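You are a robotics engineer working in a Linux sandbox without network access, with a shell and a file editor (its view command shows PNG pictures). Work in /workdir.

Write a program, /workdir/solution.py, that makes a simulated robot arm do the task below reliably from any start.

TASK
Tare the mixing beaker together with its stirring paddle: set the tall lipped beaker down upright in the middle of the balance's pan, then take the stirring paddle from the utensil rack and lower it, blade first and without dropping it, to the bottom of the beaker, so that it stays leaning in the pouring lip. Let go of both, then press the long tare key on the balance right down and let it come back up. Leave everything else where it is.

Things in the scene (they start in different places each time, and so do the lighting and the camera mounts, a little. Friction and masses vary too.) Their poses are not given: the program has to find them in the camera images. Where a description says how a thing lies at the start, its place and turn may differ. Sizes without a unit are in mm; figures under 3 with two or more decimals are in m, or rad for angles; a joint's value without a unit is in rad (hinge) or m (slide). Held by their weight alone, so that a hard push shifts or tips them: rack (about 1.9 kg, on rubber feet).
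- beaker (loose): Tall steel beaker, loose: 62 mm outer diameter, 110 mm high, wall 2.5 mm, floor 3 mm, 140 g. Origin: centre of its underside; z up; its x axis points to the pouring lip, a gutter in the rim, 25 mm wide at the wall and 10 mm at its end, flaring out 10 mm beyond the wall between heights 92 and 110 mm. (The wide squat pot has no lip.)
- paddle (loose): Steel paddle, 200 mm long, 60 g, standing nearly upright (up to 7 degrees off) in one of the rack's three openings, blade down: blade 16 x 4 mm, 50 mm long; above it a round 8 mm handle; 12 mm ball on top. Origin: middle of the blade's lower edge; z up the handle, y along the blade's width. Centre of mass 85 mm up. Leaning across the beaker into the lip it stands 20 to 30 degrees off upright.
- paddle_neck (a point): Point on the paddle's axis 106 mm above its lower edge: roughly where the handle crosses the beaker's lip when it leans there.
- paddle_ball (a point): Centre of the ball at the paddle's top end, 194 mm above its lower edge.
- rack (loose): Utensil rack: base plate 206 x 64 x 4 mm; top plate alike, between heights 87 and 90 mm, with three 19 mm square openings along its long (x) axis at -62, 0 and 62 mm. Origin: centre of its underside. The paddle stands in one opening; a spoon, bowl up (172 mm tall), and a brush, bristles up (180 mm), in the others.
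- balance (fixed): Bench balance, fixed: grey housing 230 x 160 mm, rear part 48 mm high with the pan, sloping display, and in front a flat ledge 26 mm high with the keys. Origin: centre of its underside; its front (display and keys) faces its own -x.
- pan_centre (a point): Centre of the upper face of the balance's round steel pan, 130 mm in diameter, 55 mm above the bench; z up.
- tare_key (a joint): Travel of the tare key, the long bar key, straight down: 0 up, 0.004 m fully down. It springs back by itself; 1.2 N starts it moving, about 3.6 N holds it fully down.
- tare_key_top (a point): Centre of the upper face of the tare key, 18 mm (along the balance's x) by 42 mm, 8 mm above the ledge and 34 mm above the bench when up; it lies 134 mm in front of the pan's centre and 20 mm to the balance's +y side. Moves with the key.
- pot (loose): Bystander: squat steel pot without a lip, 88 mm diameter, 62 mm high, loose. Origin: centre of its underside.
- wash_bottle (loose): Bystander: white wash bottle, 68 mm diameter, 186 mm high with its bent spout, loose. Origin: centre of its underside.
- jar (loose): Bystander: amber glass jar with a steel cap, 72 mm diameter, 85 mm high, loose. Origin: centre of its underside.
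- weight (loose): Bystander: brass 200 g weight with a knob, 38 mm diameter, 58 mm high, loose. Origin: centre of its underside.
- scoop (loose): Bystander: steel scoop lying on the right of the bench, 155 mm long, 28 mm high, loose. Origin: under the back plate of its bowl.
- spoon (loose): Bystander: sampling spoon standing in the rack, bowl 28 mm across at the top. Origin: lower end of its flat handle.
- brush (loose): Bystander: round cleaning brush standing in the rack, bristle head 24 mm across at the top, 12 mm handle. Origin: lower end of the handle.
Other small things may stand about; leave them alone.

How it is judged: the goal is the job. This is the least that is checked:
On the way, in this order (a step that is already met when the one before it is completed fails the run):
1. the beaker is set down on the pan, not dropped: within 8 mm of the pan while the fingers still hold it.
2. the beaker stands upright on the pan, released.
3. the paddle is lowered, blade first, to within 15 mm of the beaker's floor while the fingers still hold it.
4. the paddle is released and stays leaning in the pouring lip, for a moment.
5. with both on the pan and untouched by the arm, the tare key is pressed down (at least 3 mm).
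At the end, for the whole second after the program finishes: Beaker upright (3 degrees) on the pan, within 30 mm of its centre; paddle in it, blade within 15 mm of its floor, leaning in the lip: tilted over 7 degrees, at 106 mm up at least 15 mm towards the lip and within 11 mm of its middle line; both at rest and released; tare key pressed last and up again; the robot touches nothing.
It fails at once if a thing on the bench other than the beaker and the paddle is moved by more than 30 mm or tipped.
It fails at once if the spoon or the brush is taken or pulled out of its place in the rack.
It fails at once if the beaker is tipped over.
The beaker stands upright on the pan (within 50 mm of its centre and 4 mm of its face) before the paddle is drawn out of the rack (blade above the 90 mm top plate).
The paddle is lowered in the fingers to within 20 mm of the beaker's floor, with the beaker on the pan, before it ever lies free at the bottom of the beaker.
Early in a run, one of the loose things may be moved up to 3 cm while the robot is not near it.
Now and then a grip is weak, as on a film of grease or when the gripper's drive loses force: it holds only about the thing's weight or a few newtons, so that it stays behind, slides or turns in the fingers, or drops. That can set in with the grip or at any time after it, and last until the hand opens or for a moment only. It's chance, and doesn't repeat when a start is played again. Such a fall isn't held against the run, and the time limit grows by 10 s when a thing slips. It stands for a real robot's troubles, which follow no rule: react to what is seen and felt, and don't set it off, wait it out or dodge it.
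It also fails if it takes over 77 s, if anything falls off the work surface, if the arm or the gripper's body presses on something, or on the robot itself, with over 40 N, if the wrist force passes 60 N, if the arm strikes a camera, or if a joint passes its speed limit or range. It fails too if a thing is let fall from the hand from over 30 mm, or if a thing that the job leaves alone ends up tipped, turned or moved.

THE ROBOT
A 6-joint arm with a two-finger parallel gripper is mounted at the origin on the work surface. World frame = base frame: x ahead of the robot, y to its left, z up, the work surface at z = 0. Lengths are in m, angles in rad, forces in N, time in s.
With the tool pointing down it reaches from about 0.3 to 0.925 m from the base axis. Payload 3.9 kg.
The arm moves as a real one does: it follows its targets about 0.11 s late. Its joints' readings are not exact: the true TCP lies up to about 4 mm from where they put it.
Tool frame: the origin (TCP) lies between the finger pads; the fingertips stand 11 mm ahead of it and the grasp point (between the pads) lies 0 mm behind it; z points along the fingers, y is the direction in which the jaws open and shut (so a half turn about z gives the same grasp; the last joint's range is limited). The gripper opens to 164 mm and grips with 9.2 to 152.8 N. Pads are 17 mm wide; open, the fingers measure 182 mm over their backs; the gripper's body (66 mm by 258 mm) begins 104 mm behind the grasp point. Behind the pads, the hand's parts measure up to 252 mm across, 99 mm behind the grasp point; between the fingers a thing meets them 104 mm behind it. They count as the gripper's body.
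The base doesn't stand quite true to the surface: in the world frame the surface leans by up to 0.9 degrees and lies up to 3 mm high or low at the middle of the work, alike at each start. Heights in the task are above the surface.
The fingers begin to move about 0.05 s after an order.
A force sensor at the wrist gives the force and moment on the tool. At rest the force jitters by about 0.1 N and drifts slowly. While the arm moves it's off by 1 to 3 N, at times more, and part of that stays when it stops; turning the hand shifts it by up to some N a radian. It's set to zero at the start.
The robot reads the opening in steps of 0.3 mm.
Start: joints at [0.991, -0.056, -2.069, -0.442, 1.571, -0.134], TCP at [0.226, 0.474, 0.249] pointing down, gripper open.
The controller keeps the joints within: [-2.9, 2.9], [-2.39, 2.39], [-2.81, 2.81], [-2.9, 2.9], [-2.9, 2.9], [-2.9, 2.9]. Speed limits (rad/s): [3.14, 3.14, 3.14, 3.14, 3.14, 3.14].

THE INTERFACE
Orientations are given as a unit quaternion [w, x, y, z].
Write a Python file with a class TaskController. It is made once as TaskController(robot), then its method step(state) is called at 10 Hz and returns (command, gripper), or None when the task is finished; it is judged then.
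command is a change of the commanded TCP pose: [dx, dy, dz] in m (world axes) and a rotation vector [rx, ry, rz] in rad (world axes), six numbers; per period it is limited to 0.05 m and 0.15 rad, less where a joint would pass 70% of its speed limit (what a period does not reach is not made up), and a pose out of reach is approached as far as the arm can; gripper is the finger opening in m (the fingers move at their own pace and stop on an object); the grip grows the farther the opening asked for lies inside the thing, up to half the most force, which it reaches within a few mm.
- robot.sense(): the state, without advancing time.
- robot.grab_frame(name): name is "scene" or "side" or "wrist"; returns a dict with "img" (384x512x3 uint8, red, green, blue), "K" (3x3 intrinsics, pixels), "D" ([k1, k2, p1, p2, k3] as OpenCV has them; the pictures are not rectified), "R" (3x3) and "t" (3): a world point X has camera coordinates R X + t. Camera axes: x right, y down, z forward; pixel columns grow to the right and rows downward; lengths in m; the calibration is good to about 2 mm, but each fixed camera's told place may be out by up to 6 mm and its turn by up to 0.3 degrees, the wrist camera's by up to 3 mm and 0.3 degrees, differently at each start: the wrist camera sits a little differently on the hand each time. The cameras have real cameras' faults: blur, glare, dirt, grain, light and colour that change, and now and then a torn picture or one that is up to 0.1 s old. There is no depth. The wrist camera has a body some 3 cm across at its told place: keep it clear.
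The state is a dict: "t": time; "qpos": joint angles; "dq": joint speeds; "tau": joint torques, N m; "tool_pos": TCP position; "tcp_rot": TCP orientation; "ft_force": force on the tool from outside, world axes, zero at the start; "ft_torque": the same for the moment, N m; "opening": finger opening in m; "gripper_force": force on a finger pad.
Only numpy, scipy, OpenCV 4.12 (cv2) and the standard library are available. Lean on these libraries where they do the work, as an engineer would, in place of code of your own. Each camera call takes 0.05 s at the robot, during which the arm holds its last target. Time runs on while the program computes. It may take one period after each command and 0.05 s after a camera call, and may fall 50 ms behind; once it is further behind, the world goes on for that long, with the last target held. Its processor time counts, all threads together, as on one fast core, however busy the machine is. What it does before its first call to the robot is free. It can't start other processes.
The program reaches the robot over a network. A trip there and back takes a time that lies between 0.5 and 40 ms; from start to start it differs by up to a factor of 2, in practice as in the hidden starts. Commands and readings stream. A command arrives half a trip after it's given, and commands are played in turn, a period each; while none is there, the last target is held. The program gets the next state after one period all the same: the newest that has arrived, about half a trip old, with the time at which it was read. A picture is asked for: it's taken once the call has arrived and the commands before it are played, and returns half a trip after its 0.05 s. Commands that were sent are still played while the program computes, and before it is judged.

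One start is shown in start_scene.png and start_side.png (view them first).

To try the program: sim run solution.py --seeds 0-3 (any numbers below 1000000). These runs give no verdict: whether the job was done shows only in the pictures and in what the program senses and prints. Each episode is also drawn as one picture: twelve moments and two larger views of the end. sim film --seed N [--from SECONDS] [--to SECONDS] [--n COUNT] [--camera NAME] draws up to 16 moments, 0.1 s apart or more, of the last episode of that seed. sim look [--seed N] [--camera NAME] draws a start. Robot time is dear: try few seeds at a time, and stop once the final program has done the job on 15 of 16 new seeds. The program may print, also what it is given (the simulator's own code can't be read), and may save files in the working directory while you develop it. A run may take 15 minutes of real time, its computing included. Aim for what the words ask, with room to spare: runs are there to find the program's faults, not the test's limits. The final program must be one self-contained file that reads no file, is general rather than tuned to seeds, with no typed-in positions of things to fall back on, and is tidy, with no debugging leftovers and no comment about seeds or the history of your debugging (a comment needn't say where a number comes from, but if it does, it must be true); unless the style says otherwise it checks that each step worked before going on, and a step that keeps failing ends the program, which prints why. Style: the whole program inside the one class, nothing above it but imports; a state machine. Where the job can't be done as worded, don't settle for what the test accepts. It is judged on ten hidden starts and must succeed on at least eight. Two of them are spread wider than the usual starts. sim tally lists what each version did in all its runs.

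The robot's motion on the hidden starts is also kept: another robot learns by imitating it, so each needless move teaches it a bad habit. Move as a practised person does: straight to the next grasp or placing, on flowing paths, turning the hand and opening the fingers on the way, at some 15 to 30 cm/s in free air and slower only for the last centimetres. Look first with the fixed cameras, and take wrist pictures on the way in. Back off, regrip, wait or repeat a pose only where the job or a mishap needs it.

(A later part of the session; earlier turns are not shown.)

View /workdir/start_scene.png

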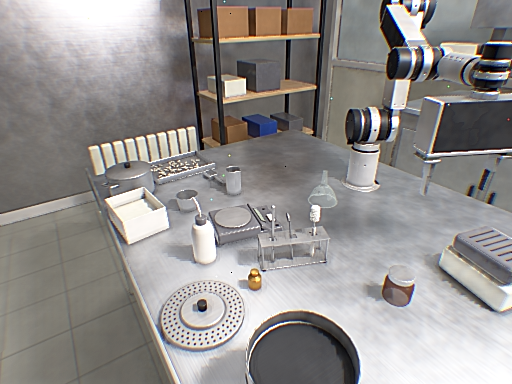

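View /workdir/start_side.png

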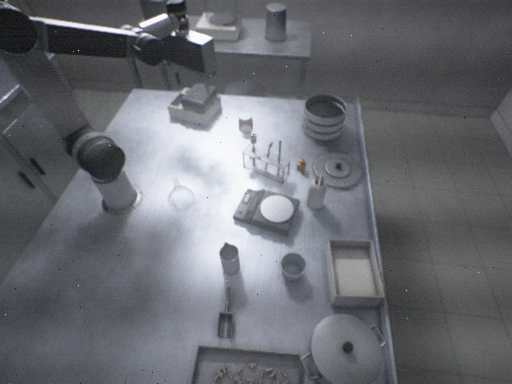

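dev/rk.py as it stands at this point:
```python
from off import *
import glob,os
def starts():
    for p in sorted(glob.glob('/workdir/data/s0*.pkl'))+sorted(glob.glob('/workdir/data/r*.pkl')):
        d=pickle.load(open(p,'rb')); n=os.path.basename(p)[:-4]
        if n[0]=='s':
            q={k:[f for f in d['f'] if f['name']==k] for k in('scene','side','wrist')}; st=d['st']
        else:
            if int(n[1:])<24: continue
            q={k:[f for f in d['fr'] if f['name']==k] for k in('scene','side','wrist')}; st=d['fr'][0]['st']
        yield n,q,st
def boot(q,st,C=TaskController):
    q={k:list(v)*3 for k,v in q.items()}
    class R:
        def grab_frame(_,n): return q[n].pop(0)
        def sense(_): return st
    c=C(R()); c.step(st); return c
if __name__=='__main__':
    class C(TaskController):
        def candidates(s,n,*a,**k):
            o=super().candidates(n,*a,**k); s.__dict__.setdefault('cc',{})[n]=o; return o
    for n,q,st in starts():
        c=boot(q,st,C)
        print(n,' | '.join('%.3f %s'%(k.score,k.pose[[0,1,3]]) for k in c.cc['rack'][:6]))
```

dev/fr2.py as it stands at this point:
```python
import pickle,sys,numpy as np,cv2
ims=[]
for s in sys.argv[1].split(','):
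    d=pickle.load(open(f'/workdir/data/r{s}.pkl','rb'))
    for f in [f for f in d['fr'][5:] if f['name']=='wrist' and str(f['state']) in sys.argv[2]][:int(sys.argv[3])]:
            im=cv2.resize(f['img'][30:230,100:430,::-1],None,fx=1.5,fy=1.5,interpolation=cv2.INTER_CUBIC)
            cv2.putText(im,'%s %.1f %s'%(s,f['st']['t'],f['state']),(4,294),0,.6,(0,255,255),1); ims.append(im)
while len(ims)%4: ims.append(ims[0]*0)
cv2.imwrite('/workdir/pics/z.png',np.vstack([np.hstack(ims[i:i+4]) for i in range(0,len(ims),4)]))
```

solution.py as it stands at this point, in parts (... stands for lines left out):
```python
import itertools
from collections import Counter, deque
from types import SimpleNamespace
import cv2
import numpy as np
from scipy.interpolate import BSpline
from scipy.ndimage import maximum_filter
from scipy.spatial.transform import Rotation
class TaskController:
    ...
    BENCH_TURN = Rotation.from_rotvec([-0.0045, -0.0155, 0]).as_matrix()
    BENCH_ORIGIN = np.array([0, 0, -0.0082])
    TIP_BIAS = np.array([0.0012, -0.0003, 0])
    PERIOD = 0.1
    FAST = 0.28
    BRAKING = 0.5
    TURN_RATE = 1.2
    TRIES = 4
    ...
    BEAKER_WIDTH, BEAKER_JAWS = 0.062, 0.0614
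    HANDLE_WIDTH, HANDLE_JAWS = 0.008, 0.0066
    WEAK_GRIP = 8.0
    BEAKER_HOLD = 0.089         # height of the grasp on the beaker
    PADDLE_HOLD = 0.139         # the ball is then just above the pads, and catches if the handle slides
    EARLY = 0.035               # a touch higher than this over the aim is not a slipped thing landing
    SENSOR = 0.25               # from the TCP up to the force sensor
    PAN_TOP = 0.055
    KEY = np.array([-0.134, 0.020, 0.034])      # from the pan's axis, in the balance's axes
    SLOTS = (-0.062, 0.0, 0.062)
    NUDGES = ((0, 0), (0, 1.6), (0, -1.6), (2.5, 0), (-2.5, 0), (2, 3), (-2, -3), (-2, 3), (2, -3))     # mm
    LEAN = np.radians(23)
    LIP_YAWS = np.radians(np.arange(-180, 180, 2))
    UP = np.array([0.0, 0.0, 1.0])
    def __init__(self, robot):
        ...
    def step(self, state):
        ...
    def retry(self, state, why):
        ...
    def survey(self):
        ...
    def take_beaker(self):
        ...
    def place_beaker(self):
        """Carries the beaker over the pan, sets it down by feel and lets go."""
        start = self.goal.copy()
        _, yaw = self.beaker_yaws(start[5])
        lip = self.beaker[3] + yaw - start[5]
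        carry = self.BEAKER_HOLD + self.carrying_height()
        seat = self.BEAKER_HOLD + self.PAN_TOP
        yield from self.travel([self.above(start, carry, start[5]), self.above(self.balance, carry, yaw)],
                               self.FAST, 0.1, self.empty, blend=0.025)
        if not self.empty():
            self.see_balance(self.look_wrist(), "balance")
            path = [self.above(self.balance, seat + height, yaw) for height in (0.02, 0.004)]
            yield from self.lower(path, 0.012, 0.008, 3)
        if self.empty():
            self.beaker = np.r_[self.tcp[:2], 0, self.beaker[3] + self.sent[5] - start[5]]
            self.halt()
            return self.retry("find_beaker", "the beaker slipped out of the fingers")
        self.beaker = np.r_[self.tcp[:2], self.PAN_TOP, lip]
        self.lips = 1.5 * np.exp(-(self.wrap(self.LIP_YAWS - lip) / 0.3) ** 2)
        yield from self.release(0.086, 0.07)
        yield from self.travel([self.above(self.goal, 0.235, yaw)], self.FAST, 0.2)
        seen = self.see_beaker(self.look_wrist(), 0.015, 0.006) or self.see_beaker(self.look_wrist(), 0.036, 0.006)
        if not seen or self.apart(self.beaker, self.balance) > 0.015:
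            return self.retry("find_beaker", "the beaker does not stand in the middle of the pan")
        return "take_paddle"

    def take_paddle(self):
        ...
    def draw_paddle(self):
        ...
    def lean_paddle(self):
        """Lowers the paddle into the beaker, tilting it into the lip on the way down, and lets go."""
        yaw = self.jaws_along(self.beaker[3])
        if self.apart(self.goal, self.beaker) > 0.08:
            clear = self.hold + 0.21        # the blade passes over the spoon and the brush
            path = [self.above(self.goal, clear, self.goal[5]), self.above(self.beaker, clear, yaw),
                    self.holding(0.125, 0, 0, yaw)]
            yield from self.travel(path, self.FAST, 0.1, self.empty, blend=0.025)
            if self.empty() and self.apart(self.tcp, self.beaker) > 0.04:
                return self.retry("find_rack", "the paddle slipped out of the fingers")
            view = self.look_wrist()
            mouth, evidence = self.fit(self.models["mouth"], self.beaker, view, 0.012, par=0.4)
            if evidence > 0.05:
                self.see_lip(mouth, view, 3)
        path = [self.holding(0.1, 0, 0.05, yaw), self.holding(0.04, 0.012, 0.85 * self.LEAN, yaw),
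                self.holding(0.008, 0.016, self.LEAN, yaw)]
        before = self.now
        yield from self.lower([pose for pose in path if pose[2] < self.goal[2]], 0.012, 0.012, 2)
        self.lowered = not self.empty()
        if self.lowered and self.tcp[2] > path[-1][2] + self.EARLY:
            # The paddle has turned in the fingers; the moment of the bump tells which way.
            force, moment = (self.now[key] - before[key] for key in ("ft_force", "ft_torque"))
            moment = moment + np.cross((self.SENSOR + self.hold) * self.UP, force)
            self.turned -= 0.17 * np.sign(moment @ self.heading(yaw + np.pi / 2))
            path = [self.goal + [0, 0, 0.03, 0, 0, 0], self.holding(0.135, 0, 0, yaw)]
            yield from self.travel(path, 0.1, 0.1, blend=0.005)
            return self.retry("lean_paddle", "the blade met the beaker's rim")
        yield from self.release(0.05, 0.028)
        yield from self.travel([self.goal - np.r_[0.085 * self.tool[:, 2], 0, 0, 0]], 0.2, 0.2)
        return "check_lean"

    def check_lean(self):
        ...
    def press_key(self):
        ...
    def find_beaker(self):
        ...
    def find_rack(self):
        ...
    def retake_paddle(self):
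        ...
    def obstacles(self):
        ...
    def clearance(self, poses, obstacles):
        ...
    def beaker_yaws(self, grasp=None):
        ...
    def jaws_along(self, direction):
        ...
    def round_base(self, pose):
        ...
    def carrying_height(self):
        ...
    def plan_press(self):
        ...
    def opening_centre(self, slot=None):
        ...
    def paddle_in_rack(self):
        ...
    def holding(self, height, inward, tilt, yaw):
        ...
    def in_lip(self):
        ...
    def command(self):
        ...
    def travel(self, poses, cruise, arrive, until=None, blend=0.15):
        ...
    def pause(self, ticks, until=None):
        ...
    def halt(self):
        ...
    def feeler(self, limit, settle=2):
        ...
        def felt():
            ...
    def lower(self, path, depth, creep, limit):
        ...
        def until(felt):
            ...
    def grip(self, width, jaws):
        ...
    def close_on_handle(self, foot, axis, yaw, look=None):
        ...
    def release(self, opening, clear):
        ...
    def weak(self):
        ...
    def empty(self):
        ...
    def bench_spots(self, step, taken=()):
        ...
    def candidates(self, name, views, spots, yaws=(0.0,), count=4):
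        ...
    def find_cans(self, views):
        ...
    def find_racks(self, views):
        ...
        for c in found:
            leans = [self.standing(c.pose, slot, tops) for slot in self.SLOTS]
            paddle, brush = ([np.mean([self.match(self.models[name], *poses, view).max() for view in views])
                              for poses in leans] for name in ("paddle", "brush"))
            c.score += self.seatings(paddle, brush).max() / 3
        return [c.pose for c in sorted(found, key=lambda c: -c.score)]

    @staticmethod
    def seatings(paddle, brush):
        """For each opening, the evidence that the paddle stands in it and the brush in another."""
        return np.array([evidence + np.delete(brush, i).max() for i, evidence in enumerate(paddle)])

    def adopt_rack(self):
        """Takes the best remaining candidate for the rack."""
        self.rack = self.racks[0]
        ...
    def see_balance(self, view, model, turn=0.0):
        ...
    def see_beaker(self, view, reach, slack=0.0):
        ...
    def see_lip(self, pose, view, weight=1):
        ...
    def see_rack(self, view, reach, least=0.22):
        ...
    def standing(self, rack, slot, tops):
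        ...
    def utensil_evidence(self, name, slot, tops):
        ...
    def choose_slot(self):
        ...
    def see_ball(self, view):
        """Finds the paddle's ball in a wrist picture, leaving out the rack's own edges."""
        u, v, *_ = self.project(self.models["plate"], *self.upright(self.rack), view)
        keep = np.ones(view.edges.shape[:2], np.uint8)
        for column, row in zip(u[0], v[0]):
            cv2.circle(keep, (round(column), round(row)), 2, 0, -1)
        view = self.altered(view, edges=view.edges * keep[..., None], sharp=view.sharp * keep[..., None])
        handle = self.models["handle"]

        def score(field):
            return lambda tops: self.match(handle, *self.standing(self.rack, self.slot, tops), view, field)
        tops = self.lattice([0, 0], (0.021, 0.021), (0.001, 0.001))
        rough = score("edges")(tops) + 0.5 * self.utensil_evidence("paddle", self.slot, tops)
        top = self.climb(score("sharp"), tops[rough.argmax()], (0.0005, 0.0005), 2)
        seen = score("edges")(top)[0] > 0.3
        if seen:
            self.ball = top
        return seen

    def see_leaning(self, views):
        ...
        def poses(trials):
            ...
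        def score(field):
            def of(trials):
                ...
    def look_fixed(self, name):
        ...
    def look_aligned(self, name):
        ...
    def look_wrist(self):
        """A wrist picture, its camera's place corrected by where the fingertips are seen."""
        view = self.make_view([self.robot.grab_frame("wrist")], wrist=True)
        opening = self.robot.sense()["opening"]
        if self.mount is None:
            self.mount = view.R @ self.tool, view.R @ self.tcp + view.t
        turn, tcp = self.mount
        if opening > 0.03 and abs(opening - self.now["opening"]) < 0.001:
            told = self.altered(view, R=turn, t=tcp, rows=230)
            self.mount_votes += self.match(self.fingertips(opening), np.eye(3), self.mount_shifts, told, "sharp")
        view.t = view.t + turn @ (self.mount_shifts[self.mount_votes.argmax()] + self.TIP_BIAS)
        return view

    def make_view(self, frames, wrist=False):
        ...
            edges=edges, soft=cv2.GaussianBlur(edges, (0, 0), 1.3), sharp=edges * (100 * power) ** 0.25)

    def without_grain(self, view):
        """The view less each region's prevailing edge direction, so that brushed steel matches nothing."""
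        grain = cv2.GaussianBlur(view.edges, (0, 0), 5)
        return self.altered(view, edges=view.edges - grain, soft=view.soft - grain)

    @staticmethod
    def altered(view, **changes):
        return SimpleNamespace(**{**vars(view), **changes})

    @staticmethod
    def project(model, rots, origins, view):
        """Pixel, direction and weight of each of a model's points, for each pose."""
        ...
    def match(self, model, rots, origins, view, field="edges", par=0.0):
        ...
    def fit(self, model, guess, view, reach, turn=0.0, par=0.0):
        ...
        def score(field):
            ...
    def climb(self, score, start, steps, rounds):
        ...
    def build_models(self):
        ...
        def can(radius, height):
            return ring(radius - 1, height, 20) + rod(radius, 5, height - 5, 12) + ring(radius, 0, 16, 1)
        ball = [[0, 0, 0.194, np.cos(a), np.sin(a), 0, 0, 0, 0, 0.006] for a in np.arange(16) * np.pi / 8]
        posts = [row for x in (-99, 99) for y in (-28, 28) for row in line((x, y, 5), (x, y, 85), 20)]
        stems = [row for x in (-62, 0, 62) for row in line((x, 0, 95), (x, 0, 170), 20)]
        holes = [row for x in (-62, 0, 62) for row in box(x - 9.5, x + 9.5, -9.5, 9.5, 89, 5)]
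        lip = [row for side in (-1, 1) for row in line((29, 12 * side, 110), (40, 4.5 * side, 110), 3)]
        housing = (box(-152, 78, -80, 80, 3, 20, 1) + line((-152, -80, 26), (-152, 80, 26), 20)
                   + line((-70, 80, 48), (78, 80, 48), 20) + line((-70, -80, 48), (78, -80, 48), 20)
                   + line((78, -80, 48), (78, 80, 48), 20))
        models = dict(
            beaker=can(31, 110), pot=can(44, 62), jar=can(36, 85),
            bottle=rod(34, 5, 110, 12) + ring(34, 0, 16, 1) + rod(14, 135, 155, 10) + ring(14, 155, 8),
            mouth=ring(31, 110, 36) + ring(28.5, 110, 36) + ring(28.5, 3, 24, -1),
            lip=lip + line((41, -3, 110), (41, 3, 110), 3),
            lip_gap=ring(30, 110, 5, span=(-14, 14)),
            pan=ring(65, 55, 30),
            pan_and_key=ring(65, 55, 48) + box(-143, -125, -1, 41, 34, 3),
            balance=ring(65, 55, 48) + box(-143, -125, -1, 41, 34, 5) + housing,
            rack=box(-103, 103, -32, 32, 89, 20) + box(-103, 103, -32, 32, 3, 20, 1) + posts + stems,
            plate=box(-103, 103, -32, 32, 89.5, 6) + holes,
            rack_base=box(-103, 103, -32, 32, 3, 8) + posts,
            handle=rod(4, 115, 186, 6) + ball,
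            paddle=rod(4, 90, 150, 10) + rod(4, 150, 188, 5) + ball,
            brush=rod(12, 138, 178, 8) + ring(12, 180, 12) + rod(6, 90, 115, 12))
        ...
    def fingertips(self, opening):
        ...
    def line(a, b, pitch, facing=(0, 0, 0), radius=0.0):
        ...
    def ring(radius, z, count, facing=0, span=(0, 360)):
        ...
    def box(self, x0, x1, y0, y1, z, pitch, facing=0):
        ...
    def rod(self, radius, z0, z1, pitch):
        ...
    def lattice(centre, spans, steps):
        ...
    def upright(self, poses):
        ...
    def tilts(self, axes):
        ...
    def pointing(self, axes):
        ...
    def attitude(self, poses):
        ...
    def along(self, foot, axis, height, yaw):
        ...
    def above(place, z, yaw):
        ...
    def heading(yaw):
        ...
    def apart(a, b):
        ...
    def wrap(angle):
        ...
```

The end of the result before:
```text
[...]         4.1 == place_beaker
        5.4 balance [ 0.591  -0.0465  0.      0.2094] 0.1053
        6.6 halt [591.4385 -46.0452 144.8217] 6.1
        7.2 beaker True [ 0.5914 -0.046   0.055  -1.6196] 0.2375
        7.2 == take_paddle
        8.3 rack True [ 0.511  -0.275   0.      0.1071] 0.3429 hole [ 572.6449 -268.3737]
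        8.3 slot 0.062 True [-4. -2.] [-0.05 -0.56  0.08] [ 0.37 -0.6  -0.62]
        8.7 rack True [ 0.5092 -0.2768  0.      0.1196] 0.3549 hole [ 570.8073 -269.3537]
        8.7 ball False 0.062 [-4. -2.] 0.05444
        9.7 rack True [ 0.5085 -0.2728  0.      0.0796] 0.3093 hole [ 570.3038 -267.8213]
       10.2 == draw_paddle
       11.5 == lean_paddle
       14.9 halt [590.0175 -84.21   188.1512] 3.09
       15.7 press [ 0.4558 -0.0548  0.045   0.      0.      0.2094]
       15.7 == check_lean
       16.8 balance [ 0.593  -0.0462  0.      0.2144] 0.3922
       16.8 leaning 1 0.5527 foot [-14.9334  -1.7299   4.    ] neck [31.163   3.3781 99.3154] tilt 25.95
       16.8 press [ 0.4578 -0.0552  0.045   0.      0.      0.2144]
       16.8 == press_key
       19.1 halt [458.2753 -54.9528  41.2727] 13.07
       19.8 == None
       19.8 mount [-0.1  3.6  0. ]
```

```bash
cd /workdir && python3 - <<'E'
import pickle,cv2,numpy as np
d=pickle.load(open('data/r303.pkl','rb')); ims=[]
for f in [f for f in d['fr'][5:] if f['name']=='wrist']:
    im=f['img'][40:225,165:385,::-1].astype(float); im=np.clip(im*120/im.mean(),0,255).astype(np.uint8); im=cv2.resize(im,None,fx=2.2,fy=2.2,interpolation=cv2.INTER_CUBIC)
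    cv2.putText(im,'%.1f %s'%(f['st']['t'],f['state']),(4,20),0,.6,(0,255,255),1); ims.append(im)
while len(ims)%4: ims.append(ims[0]*0)
cv2.imwrite('pics/z.png',np.vstack([np.hstack(ims[i:i+4]) for i in range(0,len(ims),4)]))
E
```

View /workdir/pics/z.png

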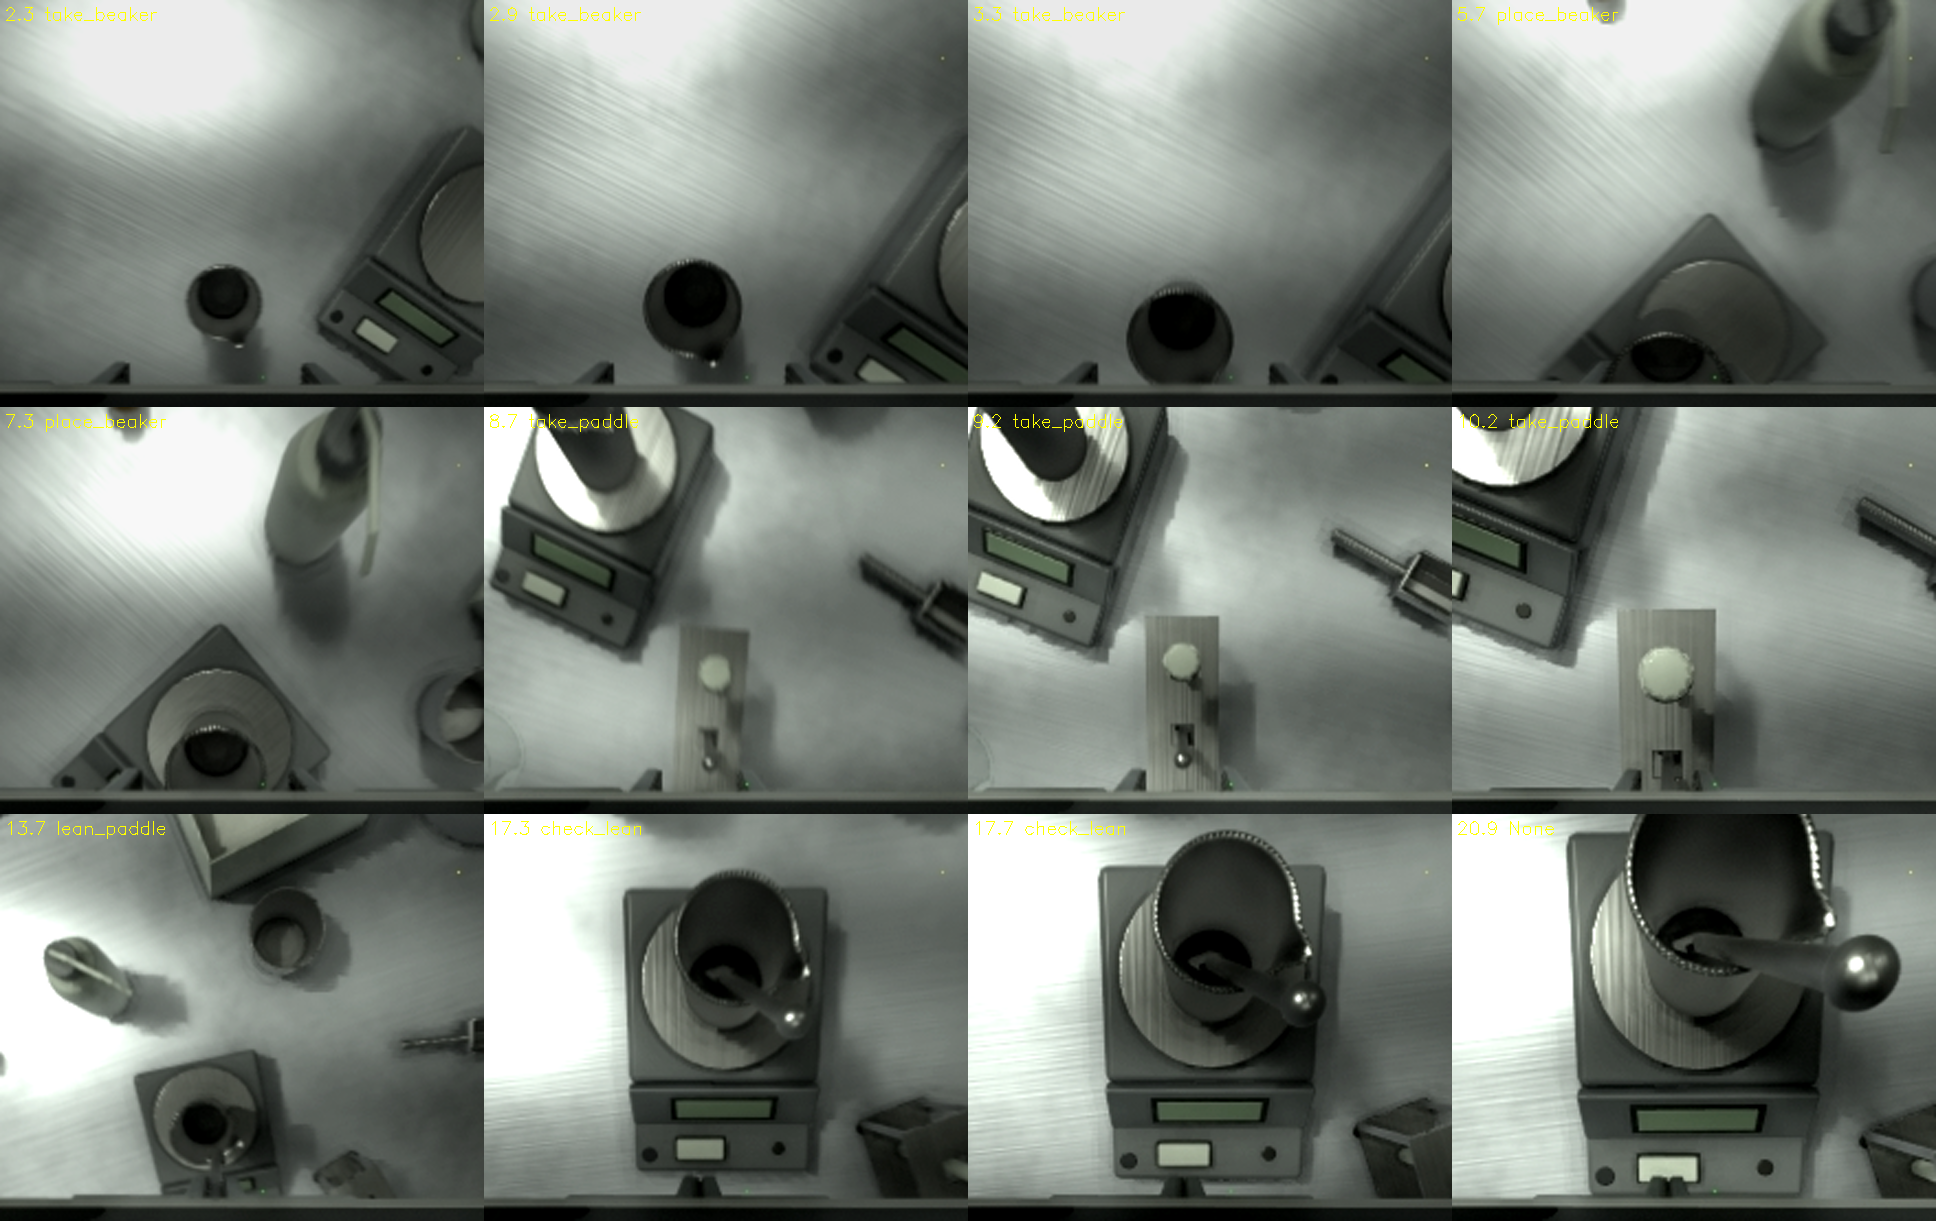

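```bash
cd /workdir/dev && cp ../data/r303.pkl ../data/old/r303b.pkl; cat > lp.py <<'E'
from rk import *
from multiprocessing import Pool
cv2.setNumThreads(1)
def mask(c,v,model,rot,foot,r):
    u,w,*_=c.project(model,rot,foot,v); keep=np.ones(v.edges.shape[:2],np.uint8)
    for a,b in zip(u[0],w[0]): cv2.circle(keep,(round(a),round(b)),r,0,-1)
    return c.altered(v,edges=v.edges*keep[...,None])
def votes(c,pose,v):
    c.lips=np.zeros(180); c.see_lip(pose,v); return c.lips
def show(c,l,dead):
    d=np.degrees(c.wrap(c.LIP_YAWS-dead)); near=np.abs(d)<20
    return 'near %.2f@%+3.0f far %.2f@%+4.0f'%(l[near].max(),d[near][l[near].argmax()],l[~near].max(),d[~near][l[~near].argmax()])
def one(s):
    c,V,d=views(f'/workdir/data/r{s}.pkl'); N=d['notes']
    b=[nums(n) for n in N if 'beaker True' in n and nums(n)[2]>.05][0]; dead=b[3]; o=''
    shaft=np.array(c.rod(4,0,186,2)+c.rod(8,0,50,2),np.float32)
    for v in V:
        st=v.f['state']
        if st not in('lean_paddle','check_lean'): continue
        c.beaker=np.array(b); m,e=c.fit(c.models['mouth'],c.beaker,v,.012,par=.4)
        raw=show(c,votes(c,m,v),dead)
        if st=='lean_paddle':
            S=v.f['st']; tcp=c.BENCH_TURN.T@(S['tool_pos']-c.BENCH_ORIGIN); foot=tcp-[0,0,.139]; ax=c.UP
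        else:
            c.beaker=np.array(b); c.see_leaning([v]); foot,ax=c.paddle
        mv=mask(c,v,shaft,c.pointing(ax[None]),foot[None],3)
        o+='%d %-11s e %.2f raw %s   masked %s\n'%(s,st,e,raw,show(c,votes(c,m,mv),dead))
    return o
if __name__=='__main__': print(''.join(Pool(4).map(one,[*range(100,106),*range(200,212),303,304,307])))
E
python3 lp.py
```

```text
100 check_lean  e 0.17 raw near 0.39@+12 far 0.26@ +22   masked near 0.11@+18 far 0.00@+146
101 lean_paddle e 0.39 raw near -0.03@ +5 far -0.20@+165   masked near -0.02@+13 far -0.05@ -31
101 check_lean  e 0.24 raw near 0.04@ +5 far 0.25@ -73   masked near 0.04@ +5 far 0.13@ -67
101 check_lean  e 0.16 raw near 0.13@ +5 far 0.20@ -73   masked near 0.13@ +5 far 0.10@ -75
101 check_lean  e 0.24 raw near 0.52@ +5 far -0.02@-169   masked near 0.10@ +5 far 0.21@-109
102 lean_paddle e 0.21 raw near 0.60@ -3 far 0.11@-173   masked near 0.60@ -3 far 0.05@ -91
102 check_lean  e 0.20 raw near 0.33@ +7 far 0.06@-103   masked near 0.33@ +7 far 0.05@-103
102 check_lean  e 0.19 raw near 0.47@ -1 far 0.07@-103   masked near 0.47@ -1 far 0.08@-103
102 check_lean  e 0.26 raw near 0.32@ -1 far 0.04@ -97   masked near 0.22@+11 far 0.04@ -97
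103 check_lean  e 0.16 raw near 0.87@ +2 far -0.01@-136   masked near 0.41@ +4 far 0.30@+110
104 lean_paddle e 0.27 raw near 0.48@ +3 far 0.18@ +53   masked near 0.34@ +1 far -0.08@ +67
104 check_lean  e 0.37 raw near 0.18@ -7 far 0.04@ -21   masked near 0.18@ -9 far 0.07@ +37
105 lean_paddle e 0.28 raw near 0.75@ +0 far 0.31@+116   masked near 0.75@ +0 far 0.15@+140
105 check_lean  e 0.15 raw near 0.30@+16 far 0.14@ +20   masked near -0.00@+16 far -0.04@ +36
200 lean_paddle e 0.21 raw near 0.72@ +7 far 0.09@-105   masked near 0.72@ +7 far -0.04@-105
200 check_lean  e 0.12 raw near 0.61@ +9 far 0.16@ +43   masked near 0.37@ +5 far 0.14@-105
201 lean_paddle e 0.34 raw near 0.74@ -1 far 0.22@-121   masked near 0.74@ -1 far -0.06@ -99
201 check_lean  e 0.26 raw near 0.70@ +1 far 0.01@-169   masked near 0.34@ -1 far 0.01@-169
202 lean_paddle e 0.20 raw near 0.06@-10 far 0.07@ -58   masked near 0.02@-10 far -0.05@ -22
202 check_lean  e 0.24 raw near 0.52@ +0 far -0.05@ -32   masked near 0.06@ +0 far 0.14@-140
203 lean_paddle e 0.35 raw near 0.51@ -2 far 0.17@ +56   masked near 0.23@ +2 far -0.08@ +54
203 check_lean  e 0.17 raw near 0.31@ -2 far 0.20@ -30   masked near 0.17@ -0 far 0.14@ -28
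203 check_lean  e 0.14 raw near 0.38@ -2 far 0.12@ +48   masked near 0.23@ -2 far 0.12@ +48
204 lean_paddle e 0.32 raw near 0.60@ -3 far 0.15@ +69   masked near 0.59@ -3 far 0.12@+175
204 check_lean  e 0.36 raw near 0.65@ -7 far -0.15@+171   masked near 0.34@ -5 far 0.10@+117
205 lean_paddle e 0.25 raw near 0.54@ -5 far 0.29@ +81   masked near 0.54@ -5 far -0.04@+105
205 check_lean  e 0.30 raw near 0.59@ -7 far -0.14@ +77   masked near 0.29@ -9 far -0.13@+113
206 lean_paddle e 0.19 raw near 0.53@ +1 far -0.17@ +81   masked near 0.53@ +1 far 0.07@+155
206 check_lean  e 0.09 raw near 0.21@+13 far 0.13@ +77   masked near 0.22@ +3 far 0.13@ +77
207 lean_paddle e 0.27 raw near 0.62@ -3 far 0.03@+127   masked near 0.62@ -3 far -0.08@+141
207 check_lean  e 0.34 raw near 0.68@ -3 far -0.22@+173   masked near 0.32@ +1 far 0.17@+111
208 lean_paddle e 0.19 raw near 0.57@ +1 far -0.03@ -63   masked near 0.38@ +1 far -0.06@ -35
208 check_lean  e 0.15 raw near 0.41@ +1 far -0.05@ +21   masked near 0.21@ +1 far 0.07@-117
209 lean_paddle e 0.23 raw near 0.05@ -4 far -0.01@ -96   masked near -0.03@+12 far -0.03@ -96
209 check_lean  e 0.37 raw near 0.19@ -6 far -0.16@-108   masked near -0.03@-18 far 0.31@-104
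210 lean_paddle e 0.26 raw near 0.45@ +5 far 0.17@ -29   masked near 0.39@ +3 far -0.06@ -27
210 check_lean  e 0.29 raw near 0.52@ +5 far -0.20@ +23   masked near 0.31@ +5 far -0.16@ -97
211 lean_paddle e 0.21 raw near 0.42@ +0 far -0.02@ +46   masked near 0.36@ +0 far -0.04@ +22
211 check_lean  e 0.13 raw near 0.19@ -2 far 0.11@-164   masked near 0.06@ -2 far 0.11@-164
303 lean_paddle e 0.30 raw near -0.28@ +4 far 0.51@ -56   masked near -0.28@ +4 far -0.05@ -76
303 check_lean  e 0.37 raw near -0.24@ +2 far 0.12@ -36   masked near -0.23@-18 far -0.10@ -36
303 check_lean  e 0.31 raw near -0.12@ -8 far 0.02@ +92   masked near -0.12@ -8 far 0.11@-116
304 lean_paddle e 0.33 raw near 0.47@ +1 far 0.18@ +69   masked near 0.47@ +1 far 0.03@ +85
304 check_lean  e 0.32 raw near 0.76@ -3 far -0.15@+111   masked near 0.23@ -3 far 0.09@+113
307 lean_paddle e -0.02 raw near 0.28@ +1 far 0.08@+133   masked near 0.25@ +3 far 0.08@+133
307 check_lean  e 0.27 raw near 0.49@ -1 far -0.15@-107   masked near 0.26@ -1 far -0.00@-107
```

```bash
cd /workdir/dev && cat > lp2.py <<'E'
from lp import *
ims=[]
for s in (303,209,202):
    c,V,d=views(f'/workdir/data/r{s}.pkl'); N=d['notes']
    b=[nums(n) for n in N if 'beaker True' in n and nums(n)[2]>.05][0]
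    W=[v for v in V if v.f['state'] in('lean_paddle','check_lean',None)]
    for v in W[:2]+W[-1:]:
        c.beaker=np.array(b); m,e=c.fit(c.models['mouth'],c.beaker,v,.012,par=.4)
        im=cv2.undistort(v.f['img'],v.f['K'],v.f['D'])[:,:,::-1].astype(float)
        u,w,*_=c.project(c.models['mouth'][:36],*c.upright(m),v); x0,y0=int(u.mean())-50,max(int(w.mean())-50,0)
        im=im[y0:y0+100,x0:x0+100]; im=np.clip(255*(im/np.percentile(im,97))**.55,0,255).astype(np.uint8); im=cv2.resize(im,None,fx=5,fy=5,interpolation=cv2.INTER_CUBIC)
        for nm,col in(('lip',(0,0,255)),('lip_gap',(0,255,0))):
            u,w,*_=c.project(c.models[nm],*c.upright(m),v)
            for a,bb in zip(u[0],w[0]): cv2.circle(im,(int((a-x0+.5)*5),int((bb-y0+.5)*5)),2,col,-1)
        ims.append(im)
cv2.imwrite('/workdir/pics/z.png',np.vstack([np.hstack(ims[i:i+3]) for i in range(0,9,3)]))
E
python3 lp2.py
```

View /workdir/pics/z.png

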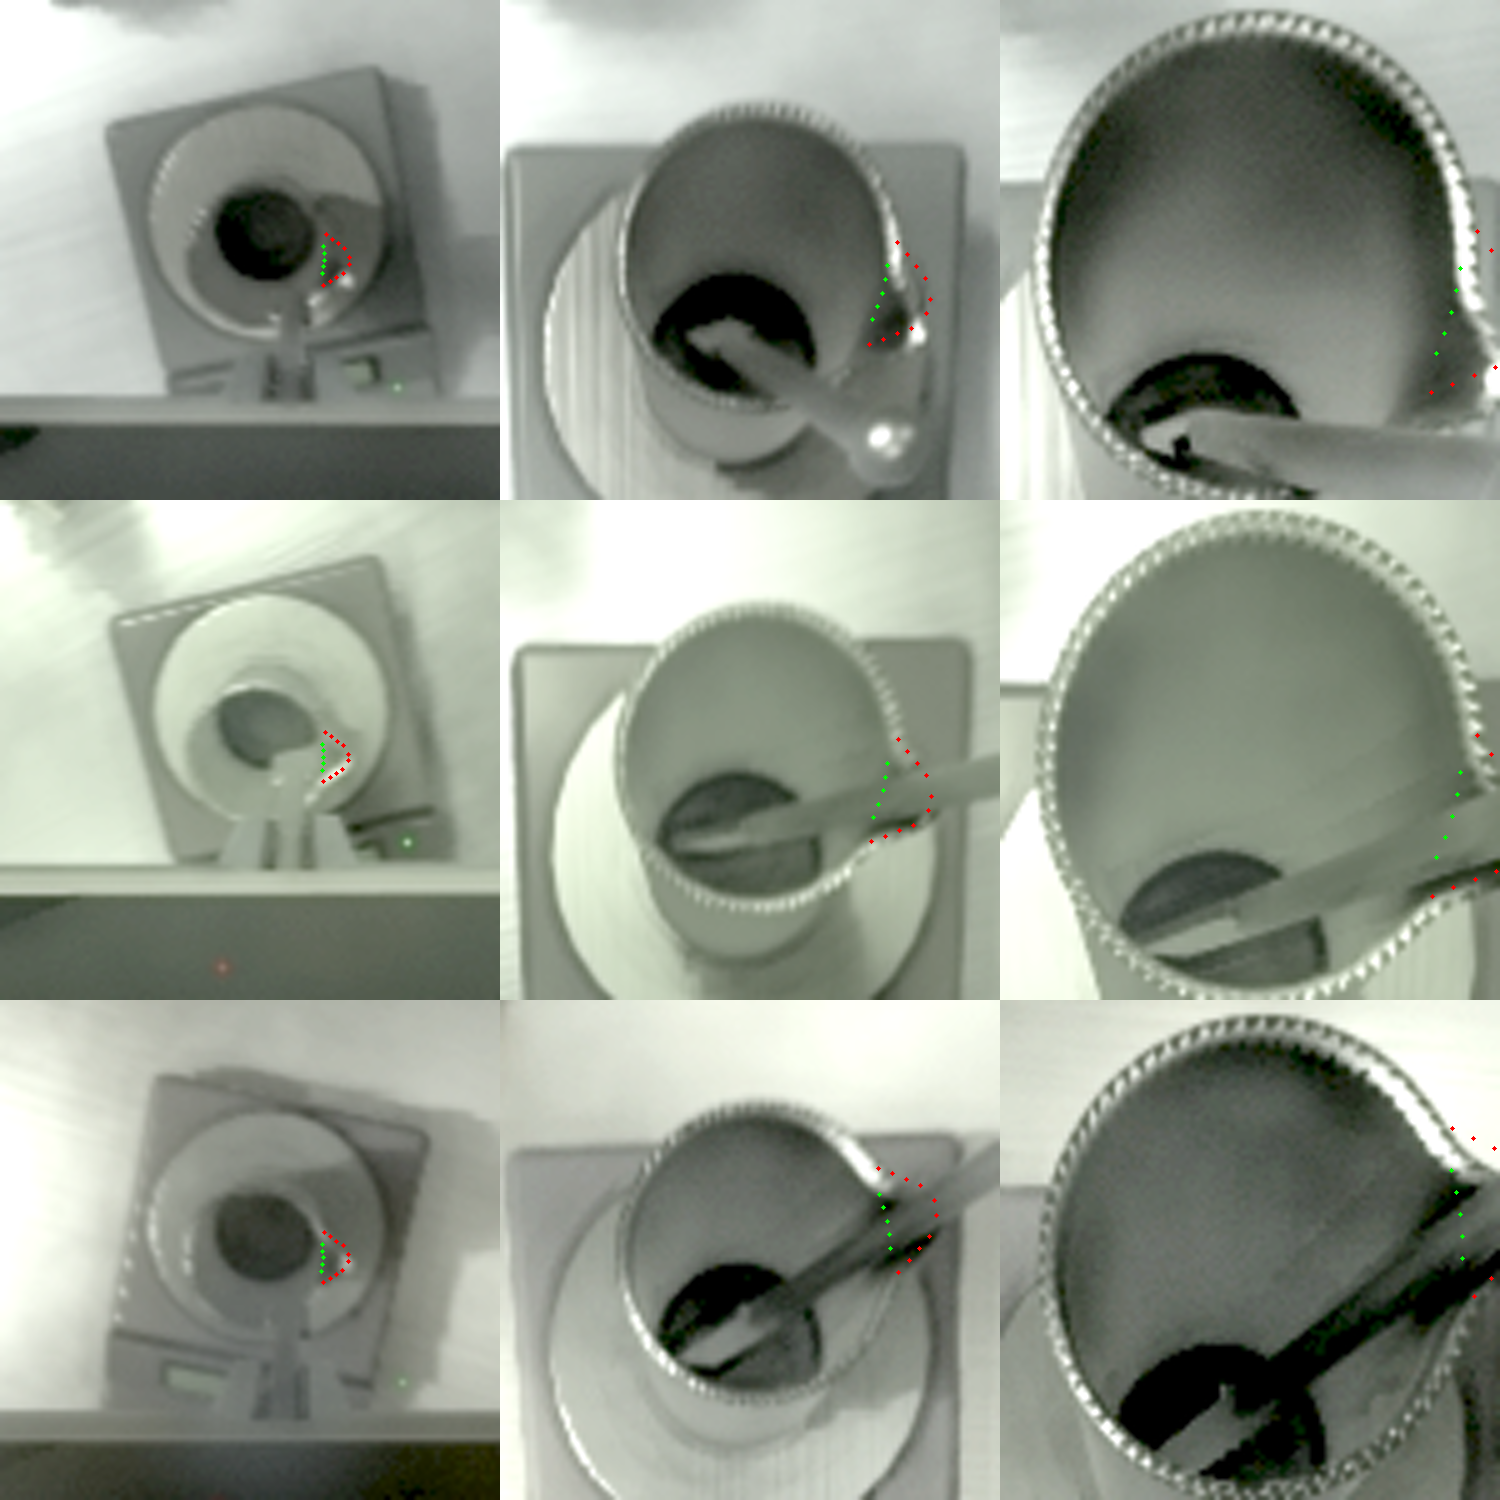

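```bash
cd /workdir/dev && cat > lp3.py <<'E'
from lp import *
for p in ['old/r303','old/r303b','r304','r307']+['r%d'%s for s in [*range(100,106),*range(200,212)]]:
    c,V,d=views(f'/workdir/data/{p}.pkl'); N=d['notes']; B=[nums(n) for n in N if 'beaker True' in n and nums(n)[2]<.05]
    o=p+' '
    for v,b in zip([v for v in V if v.f['state']=='take_beaker'],B):
        c.beaker=np.array(b); l=votes(c,c.beaker.copy(),v); o+=' | %s %.0f %.2f'%(np.array(b[:2])*1e3,np.degrees(c.beaker[3]),l.max())
    print(o); print('      ',[n.split('leaning')[1] for n in N if 'leaning' in n])
E
python3 lp3.py
```

```text
old/r303  | [424.8 142.5] -132 0.47 | [450.3 157.5] -134 0.23 | [450. 158.] -180 0.00
       []
old/r303b  | [424.3 142.5] -130 0.38 | [450. 159.] -124 0.33 | [448.5 158. ] -98 0.05
       [' 1 0.1752 foot [ 8.8406 18.9234  4.    ] neck [ 33.0255   5.5153 106.3294] tilt 15.12', ' 3 0.5177 foot [-0.7349 11.52    4.    ] neck [ 28.4763   2.4167 105.4881] tilt 16.78']
r304  | [ 565.  -355.5] 82 0.39 | [ 564.3 -354.5] 84 0.25
       [' 1 0.394 foot [-22.7941   6.6841   4.    ] neck [28.9784  0.5461 96.2926] tilt 29.46']
r307  | [485.  181.7] -116 0.55 | [485.8 182.2] -180 0.00
       [' 1 0.5527 foot [-14.9334  -1.7299   4.    ] neck [31.163   3.3781 99.3154] tilt 25.95']
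r100  | [ 501.5 -280.5] -56 0.14 | [ 500.  -286.5] -180 0.00 | [ 500.7 -285.5] -180 0.00
       [' 1 0.6738 foot [-10.3983  -5.2797   4.    ] neck [ 30.9099  -1.6807 101.5535] tilt 23.03']
r101  | [500. 350.] -128 0.87 | [500.  350.8] -180 0.00
       [' 1 0.4235 foot [-8.908  25.8002  4.    ] neck [  1.3169 -18.602   99.7074] tilt 25.46', ' 3 0.7165 foot [-7.3107 19.9951  4.    ] neck [  1.7988 -20.7708 101.4226] tilt 23.21', ' 1 0.625 foot [-25.6158  -9.8909   4.    ] neck [26.7366 -0.7483 95.715 ] tilt 30.09']
r102  | [530.7 231.8] -40 0.80 | [530.5 232.8] -38 0.49
       [' 1 0.1793 foot [-16.8098  15.5461   4.    ] neck [ -5.9234 -20.8518 102.958 ] tilt 21', ' 3 0.3139 foot [-22.6964  16.707    4.    ] neck [ -8.5085 -20.     102.4241] tilt 21.79', ' 1 0.629 foot [ 3.1924 16.1882  4.    ] neck [ 32.5582   3.9144 105.1089] tilt 17.47']
r103  | [ 386.7 -234.7] 72 0.41 | [ 387.2 -233.5] 76 0.32
       [' 1 0.558 foot [-20.3284   4.1238   4.    ] neck [29.7566 -0.235  97.3193] tilt 28.31']
r104  | [ 403.8 -283.8] 96 0.45 | [ 404. -283.] 100 0.30
       [' 1 0.4716 foot [-4.648  10.1684  4.    ] neck [ 26.7736  -4.1184 104.2226] tilt 19']
r105  | [523.3 308.8] -170 0.23 | [522.3 308. ] -180 0.00
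       [' 1 0.3055 foot [-19.1117 -19.487    4.    ] neck [ 19.6638  -8.1707 102.0021] tilt 22.4']
r200  | [ 532. -377.] -100 0.52 | [ 533.5 -377. ] -180 0.00
       [' 1 0.6686 foot [-22.3419   1.4458   4.    ] neck [24.2689  4.6154 99.1493] tilt 26.15']
r201  | [ 466.5 -230. ] -70 0.74 | [ 457.  -247.2] -180 0.00 | [ 457.3 -246.7] -180 0.00
       [' 1 0.6626 foot [-19.8437  -5.1699   4.    ] neck [29.3477  0.3143 97.7343] tilt 27.84']
r202  | [410.3 392.2] -2 0.30 | [411.5 392.7] 0 0.20
       [' 1 0.6744 foot [-11.5606   0.9238   4.    ] neck [ 30.8791   2.0318 101.127 ] tilt 23.61']
r203  | [ 429.5 -315. ] -170 0.81 | [ 429.5 -314.3] -180 0.00
       [' 1 0.2092 foot [-10.1849  -2.2951   4.    ] neck [ 30.5905  -0.1771 101.8206] tilt 22.66', ' 3 0.4325 foot [-14.1054  -1.0185   4.    ] neck [ 29.3206  -0.0576 100.6916] tilt 24.19']
r204  | [ 631.  -355.5] 92 0.49 | [ 629.8 -355.3] 88 0.29
       [' 1 0.6274 foot [-14.9434  -1.7164   4.    ] neck [30.8417 -1.3376 99.6012] tilt 25.59']
r205  | [ 486.  -122.8] 60 0.32 | [ 486.3 -121.3] 60 0.21
       [' 1 0.6598 foot [-16.9724  -4.6029   4.    ] neck [31.2048 -4.4472 98.4189] tilt 27.03']
r206  | [629.3 153.5] 166 0.37 | [629.  154.7] 170 0.36
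       [' 1 0.4716 foot [-25.8035   6.5709   4.    ] neck [28.4497  0.2084 94.8411] tilt 31.02']
r207  | [419.8 242.5] 64 0.36 | [426.  228.5] 62 0.25 | [425.8 228.7] 62 0.24
       [' 1 0.5111 foot [-20.5182   4.8993   4.    ] neck [28.4571 -0.1449 97.8721] tilt 27.68']
r208  | [550.5 418. ] -36 0.75 | [560.7 391.5] -180 0.00 | [560.7 391.5] -180 0.00
       [' 1 0.6021 foot [-22.0723  -2.4114   4.    ] neck [28.6809  2.6077 96.9243] tilt 28.76']
r209  | [555.  211.5] -60 0.82 | [555.  211.3] -164 0.00
       [' 1 0.6116 foot [-24.8575  -5.5097   4.    ] neck [27.2193  2.4172 95.9846] tilt 29.8']
r210  | [436.8 416. ] -58 0.76 | [436.3 417.8] -164 0.00
       [' 1 0.3362 foot [-22.4769  -4.9787   4.    ] neck [27.3239 -0.5885 97.4698] tilt 28.14']
r211  | [ 575.  -247.7] -164 0.78 | [ 575.8 -244.2] -180 0.00
       [' 1 0.4225 foot [-28.9393   8.4566   4.    ] neck [25.6262  0.9115 94.5631] tilt 31.31']
```

```bash
cd /workdir && python3 - <<'E'
s=open('solution.py').read()
def rep(a,b):
    global s
    assert s.count(a)==1,a; s=s.replace(a,b)
rep('''        u, v, *_ = self.project(self.models["plate"], *self.upright(self.rack), view)
        keep = np.ones(view.edges.shape[:2], np.uint8)
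        for column, row in zip(u[0], v[0]):
            cv2.circle(keep, (round(column), round(row)), 2, 0, -1)
        view = self.altered(view, edges=view.edges * keep[..., None], sharp=view.sharp * keep[..., None])
''','''        view = self.without(self.models["plate"], self.rack, view, 2)
''')
rep('''    @staticmethod
    def altered(view''','''    def without(self, model, pose, view, margin):
        """The view with no edges within `margin` pixels of an upright model's points."""
        u, v, *_ = self.project(model, *self.upright(pose), view)
        keep = np.ones(view.edges.shape[:2], np.uint8)
        for column, row in zip(u[0], v[0]):
            cv2.circle(keep, (round(column), round(row)), margin, 0, -1)
        return self.altered(view, edges=view.edges * keep[..., None], sharp=view.sharp * keep[..., None])

    @staticmethod
    def altered(view''')
rep('''            if evidence > 0.05:
                self.see_lip(mouth, view, 3)
''','''            if evidence > 0.05:     # where the held paddle crosses the rim it looks like a lip
                held = np.r_[view.tcp - self.hold * self.UP, 0]
                self.see_lip(mouth, self.without(self.models["shaft"], held, view, 4), 3)
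''')
rep('''        turn, tcp = self.mount
''','''        turn, tcp = self.mount
        view.tcp = view.R.T @ (tcp - view.t)
''')
rep('''            handle=rod(4, 115, 186, 6) + ball,
''','''            handle=rod(4, 115, 186, 6) + ball,
            shaft=rod(8, 0, 50, 5) + rod(4, 0, 130, 4),
''')
rep("self.lips = 1.5 * np.exp","self.lips = 2 * np.exp")
open('solution.py','w').write(s)
E
cd dev; cat > lp4.py <<'E'
from lp import *
ims=[]
for p in ['old/r303b','r304','r307']+['r%d'%s for s in [*range(101,106),*range(200,212)]]:
    c,V,d=views(f'/workdir/data/{p}.pkl'); N=d['notes']
    b=[nums(n) for n in N if 'beaker True' in n and nums(n)[2]>.05][0]
    for v in [v for v in V if v.f['state']=='lean_paddle'][:1]:
        c.beaker=np.array(b); m,e=c.fit(c.models['mouth'],c.beaker,v,.012,par=.4)
        mv=c.without(c.models['shaft'],np.r_[v.tcp-.139*c.UP,0],v,4); o=show(c,votes(c,m,mv),b[3])
        c.lips=2*np.exp(-(c.wrap(c.LIP_YAWS-b[3])/.3)**2); c.see_lip(m,mv,3); print(p,o,'->',np.degrees(c.wrap(c.beaker[3]-b[3])).round())
        im=cv2.undistort(v.f['img'],v.f['K'],v.f['D'])[:,:,::-1].copy(); k=(mv.edges==0).all(2); im[:232,:,2][k]=255
        ims.append(cv2.resize(im[140:225,220:305],None,fx=4,fy=4))
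cv2.imwrite('/workdir/pics/z.png',np.vstack([np.hstack(ims[i:i+5]) for i in (0,5)]))
E
python3 lp4.py
```

View /workdir/pics/z.png

```text
old/r303b near -0.27@ +4 far -0.05@ -80 -> 4.0
r304 near 0.47@ +1 far 0.01@ +81 -> 1.0
r307 near 0.25@ +3 far 0.08@+133 -> 1.0
r101 near -0.03@+19 far -0.01@ +21 -> 1.0
r102 near 0.60@ -3 far 0.05@ -93 -> -1.0
r104 near 0.24@ +1 far -0.09@ +71 -> 1.0
r105 near 0.75@ +0 far 0.13@+144 -> 0.0
r200 near 0.72@ +7 far -0.07@-101 -> 7.0
r201 near 0.74@ -1 far -0.09@ -97 -> -1.0
r202 near -0.00@-10 far -0.05@ -22 -> -6.0
r203 near 0.29@ +2 far -0.08@ +62 -> 2.0
r204 near 0.54@ -5 far 0.12@+175 -> -3.0
r205 near 0.54@ -5 far -0.01@+109 -> -3.0
r206 near 0.53@ +1 far 0.03@+155 -> 1.0
r207 near 0.62@ -3 far -0.06@+105 -> -3.0
r208 near 0.32@ +1 far -0.12@ -33 -> 1.0
r209 near -0.07@ -4 far -0.03@ -20 -> -4.0
r210 near 0.37@ +3 far -0.04@ -25 -> 3.0
r211 near 0.26@ -2 far -0.14@ +24 -> -2.0
```

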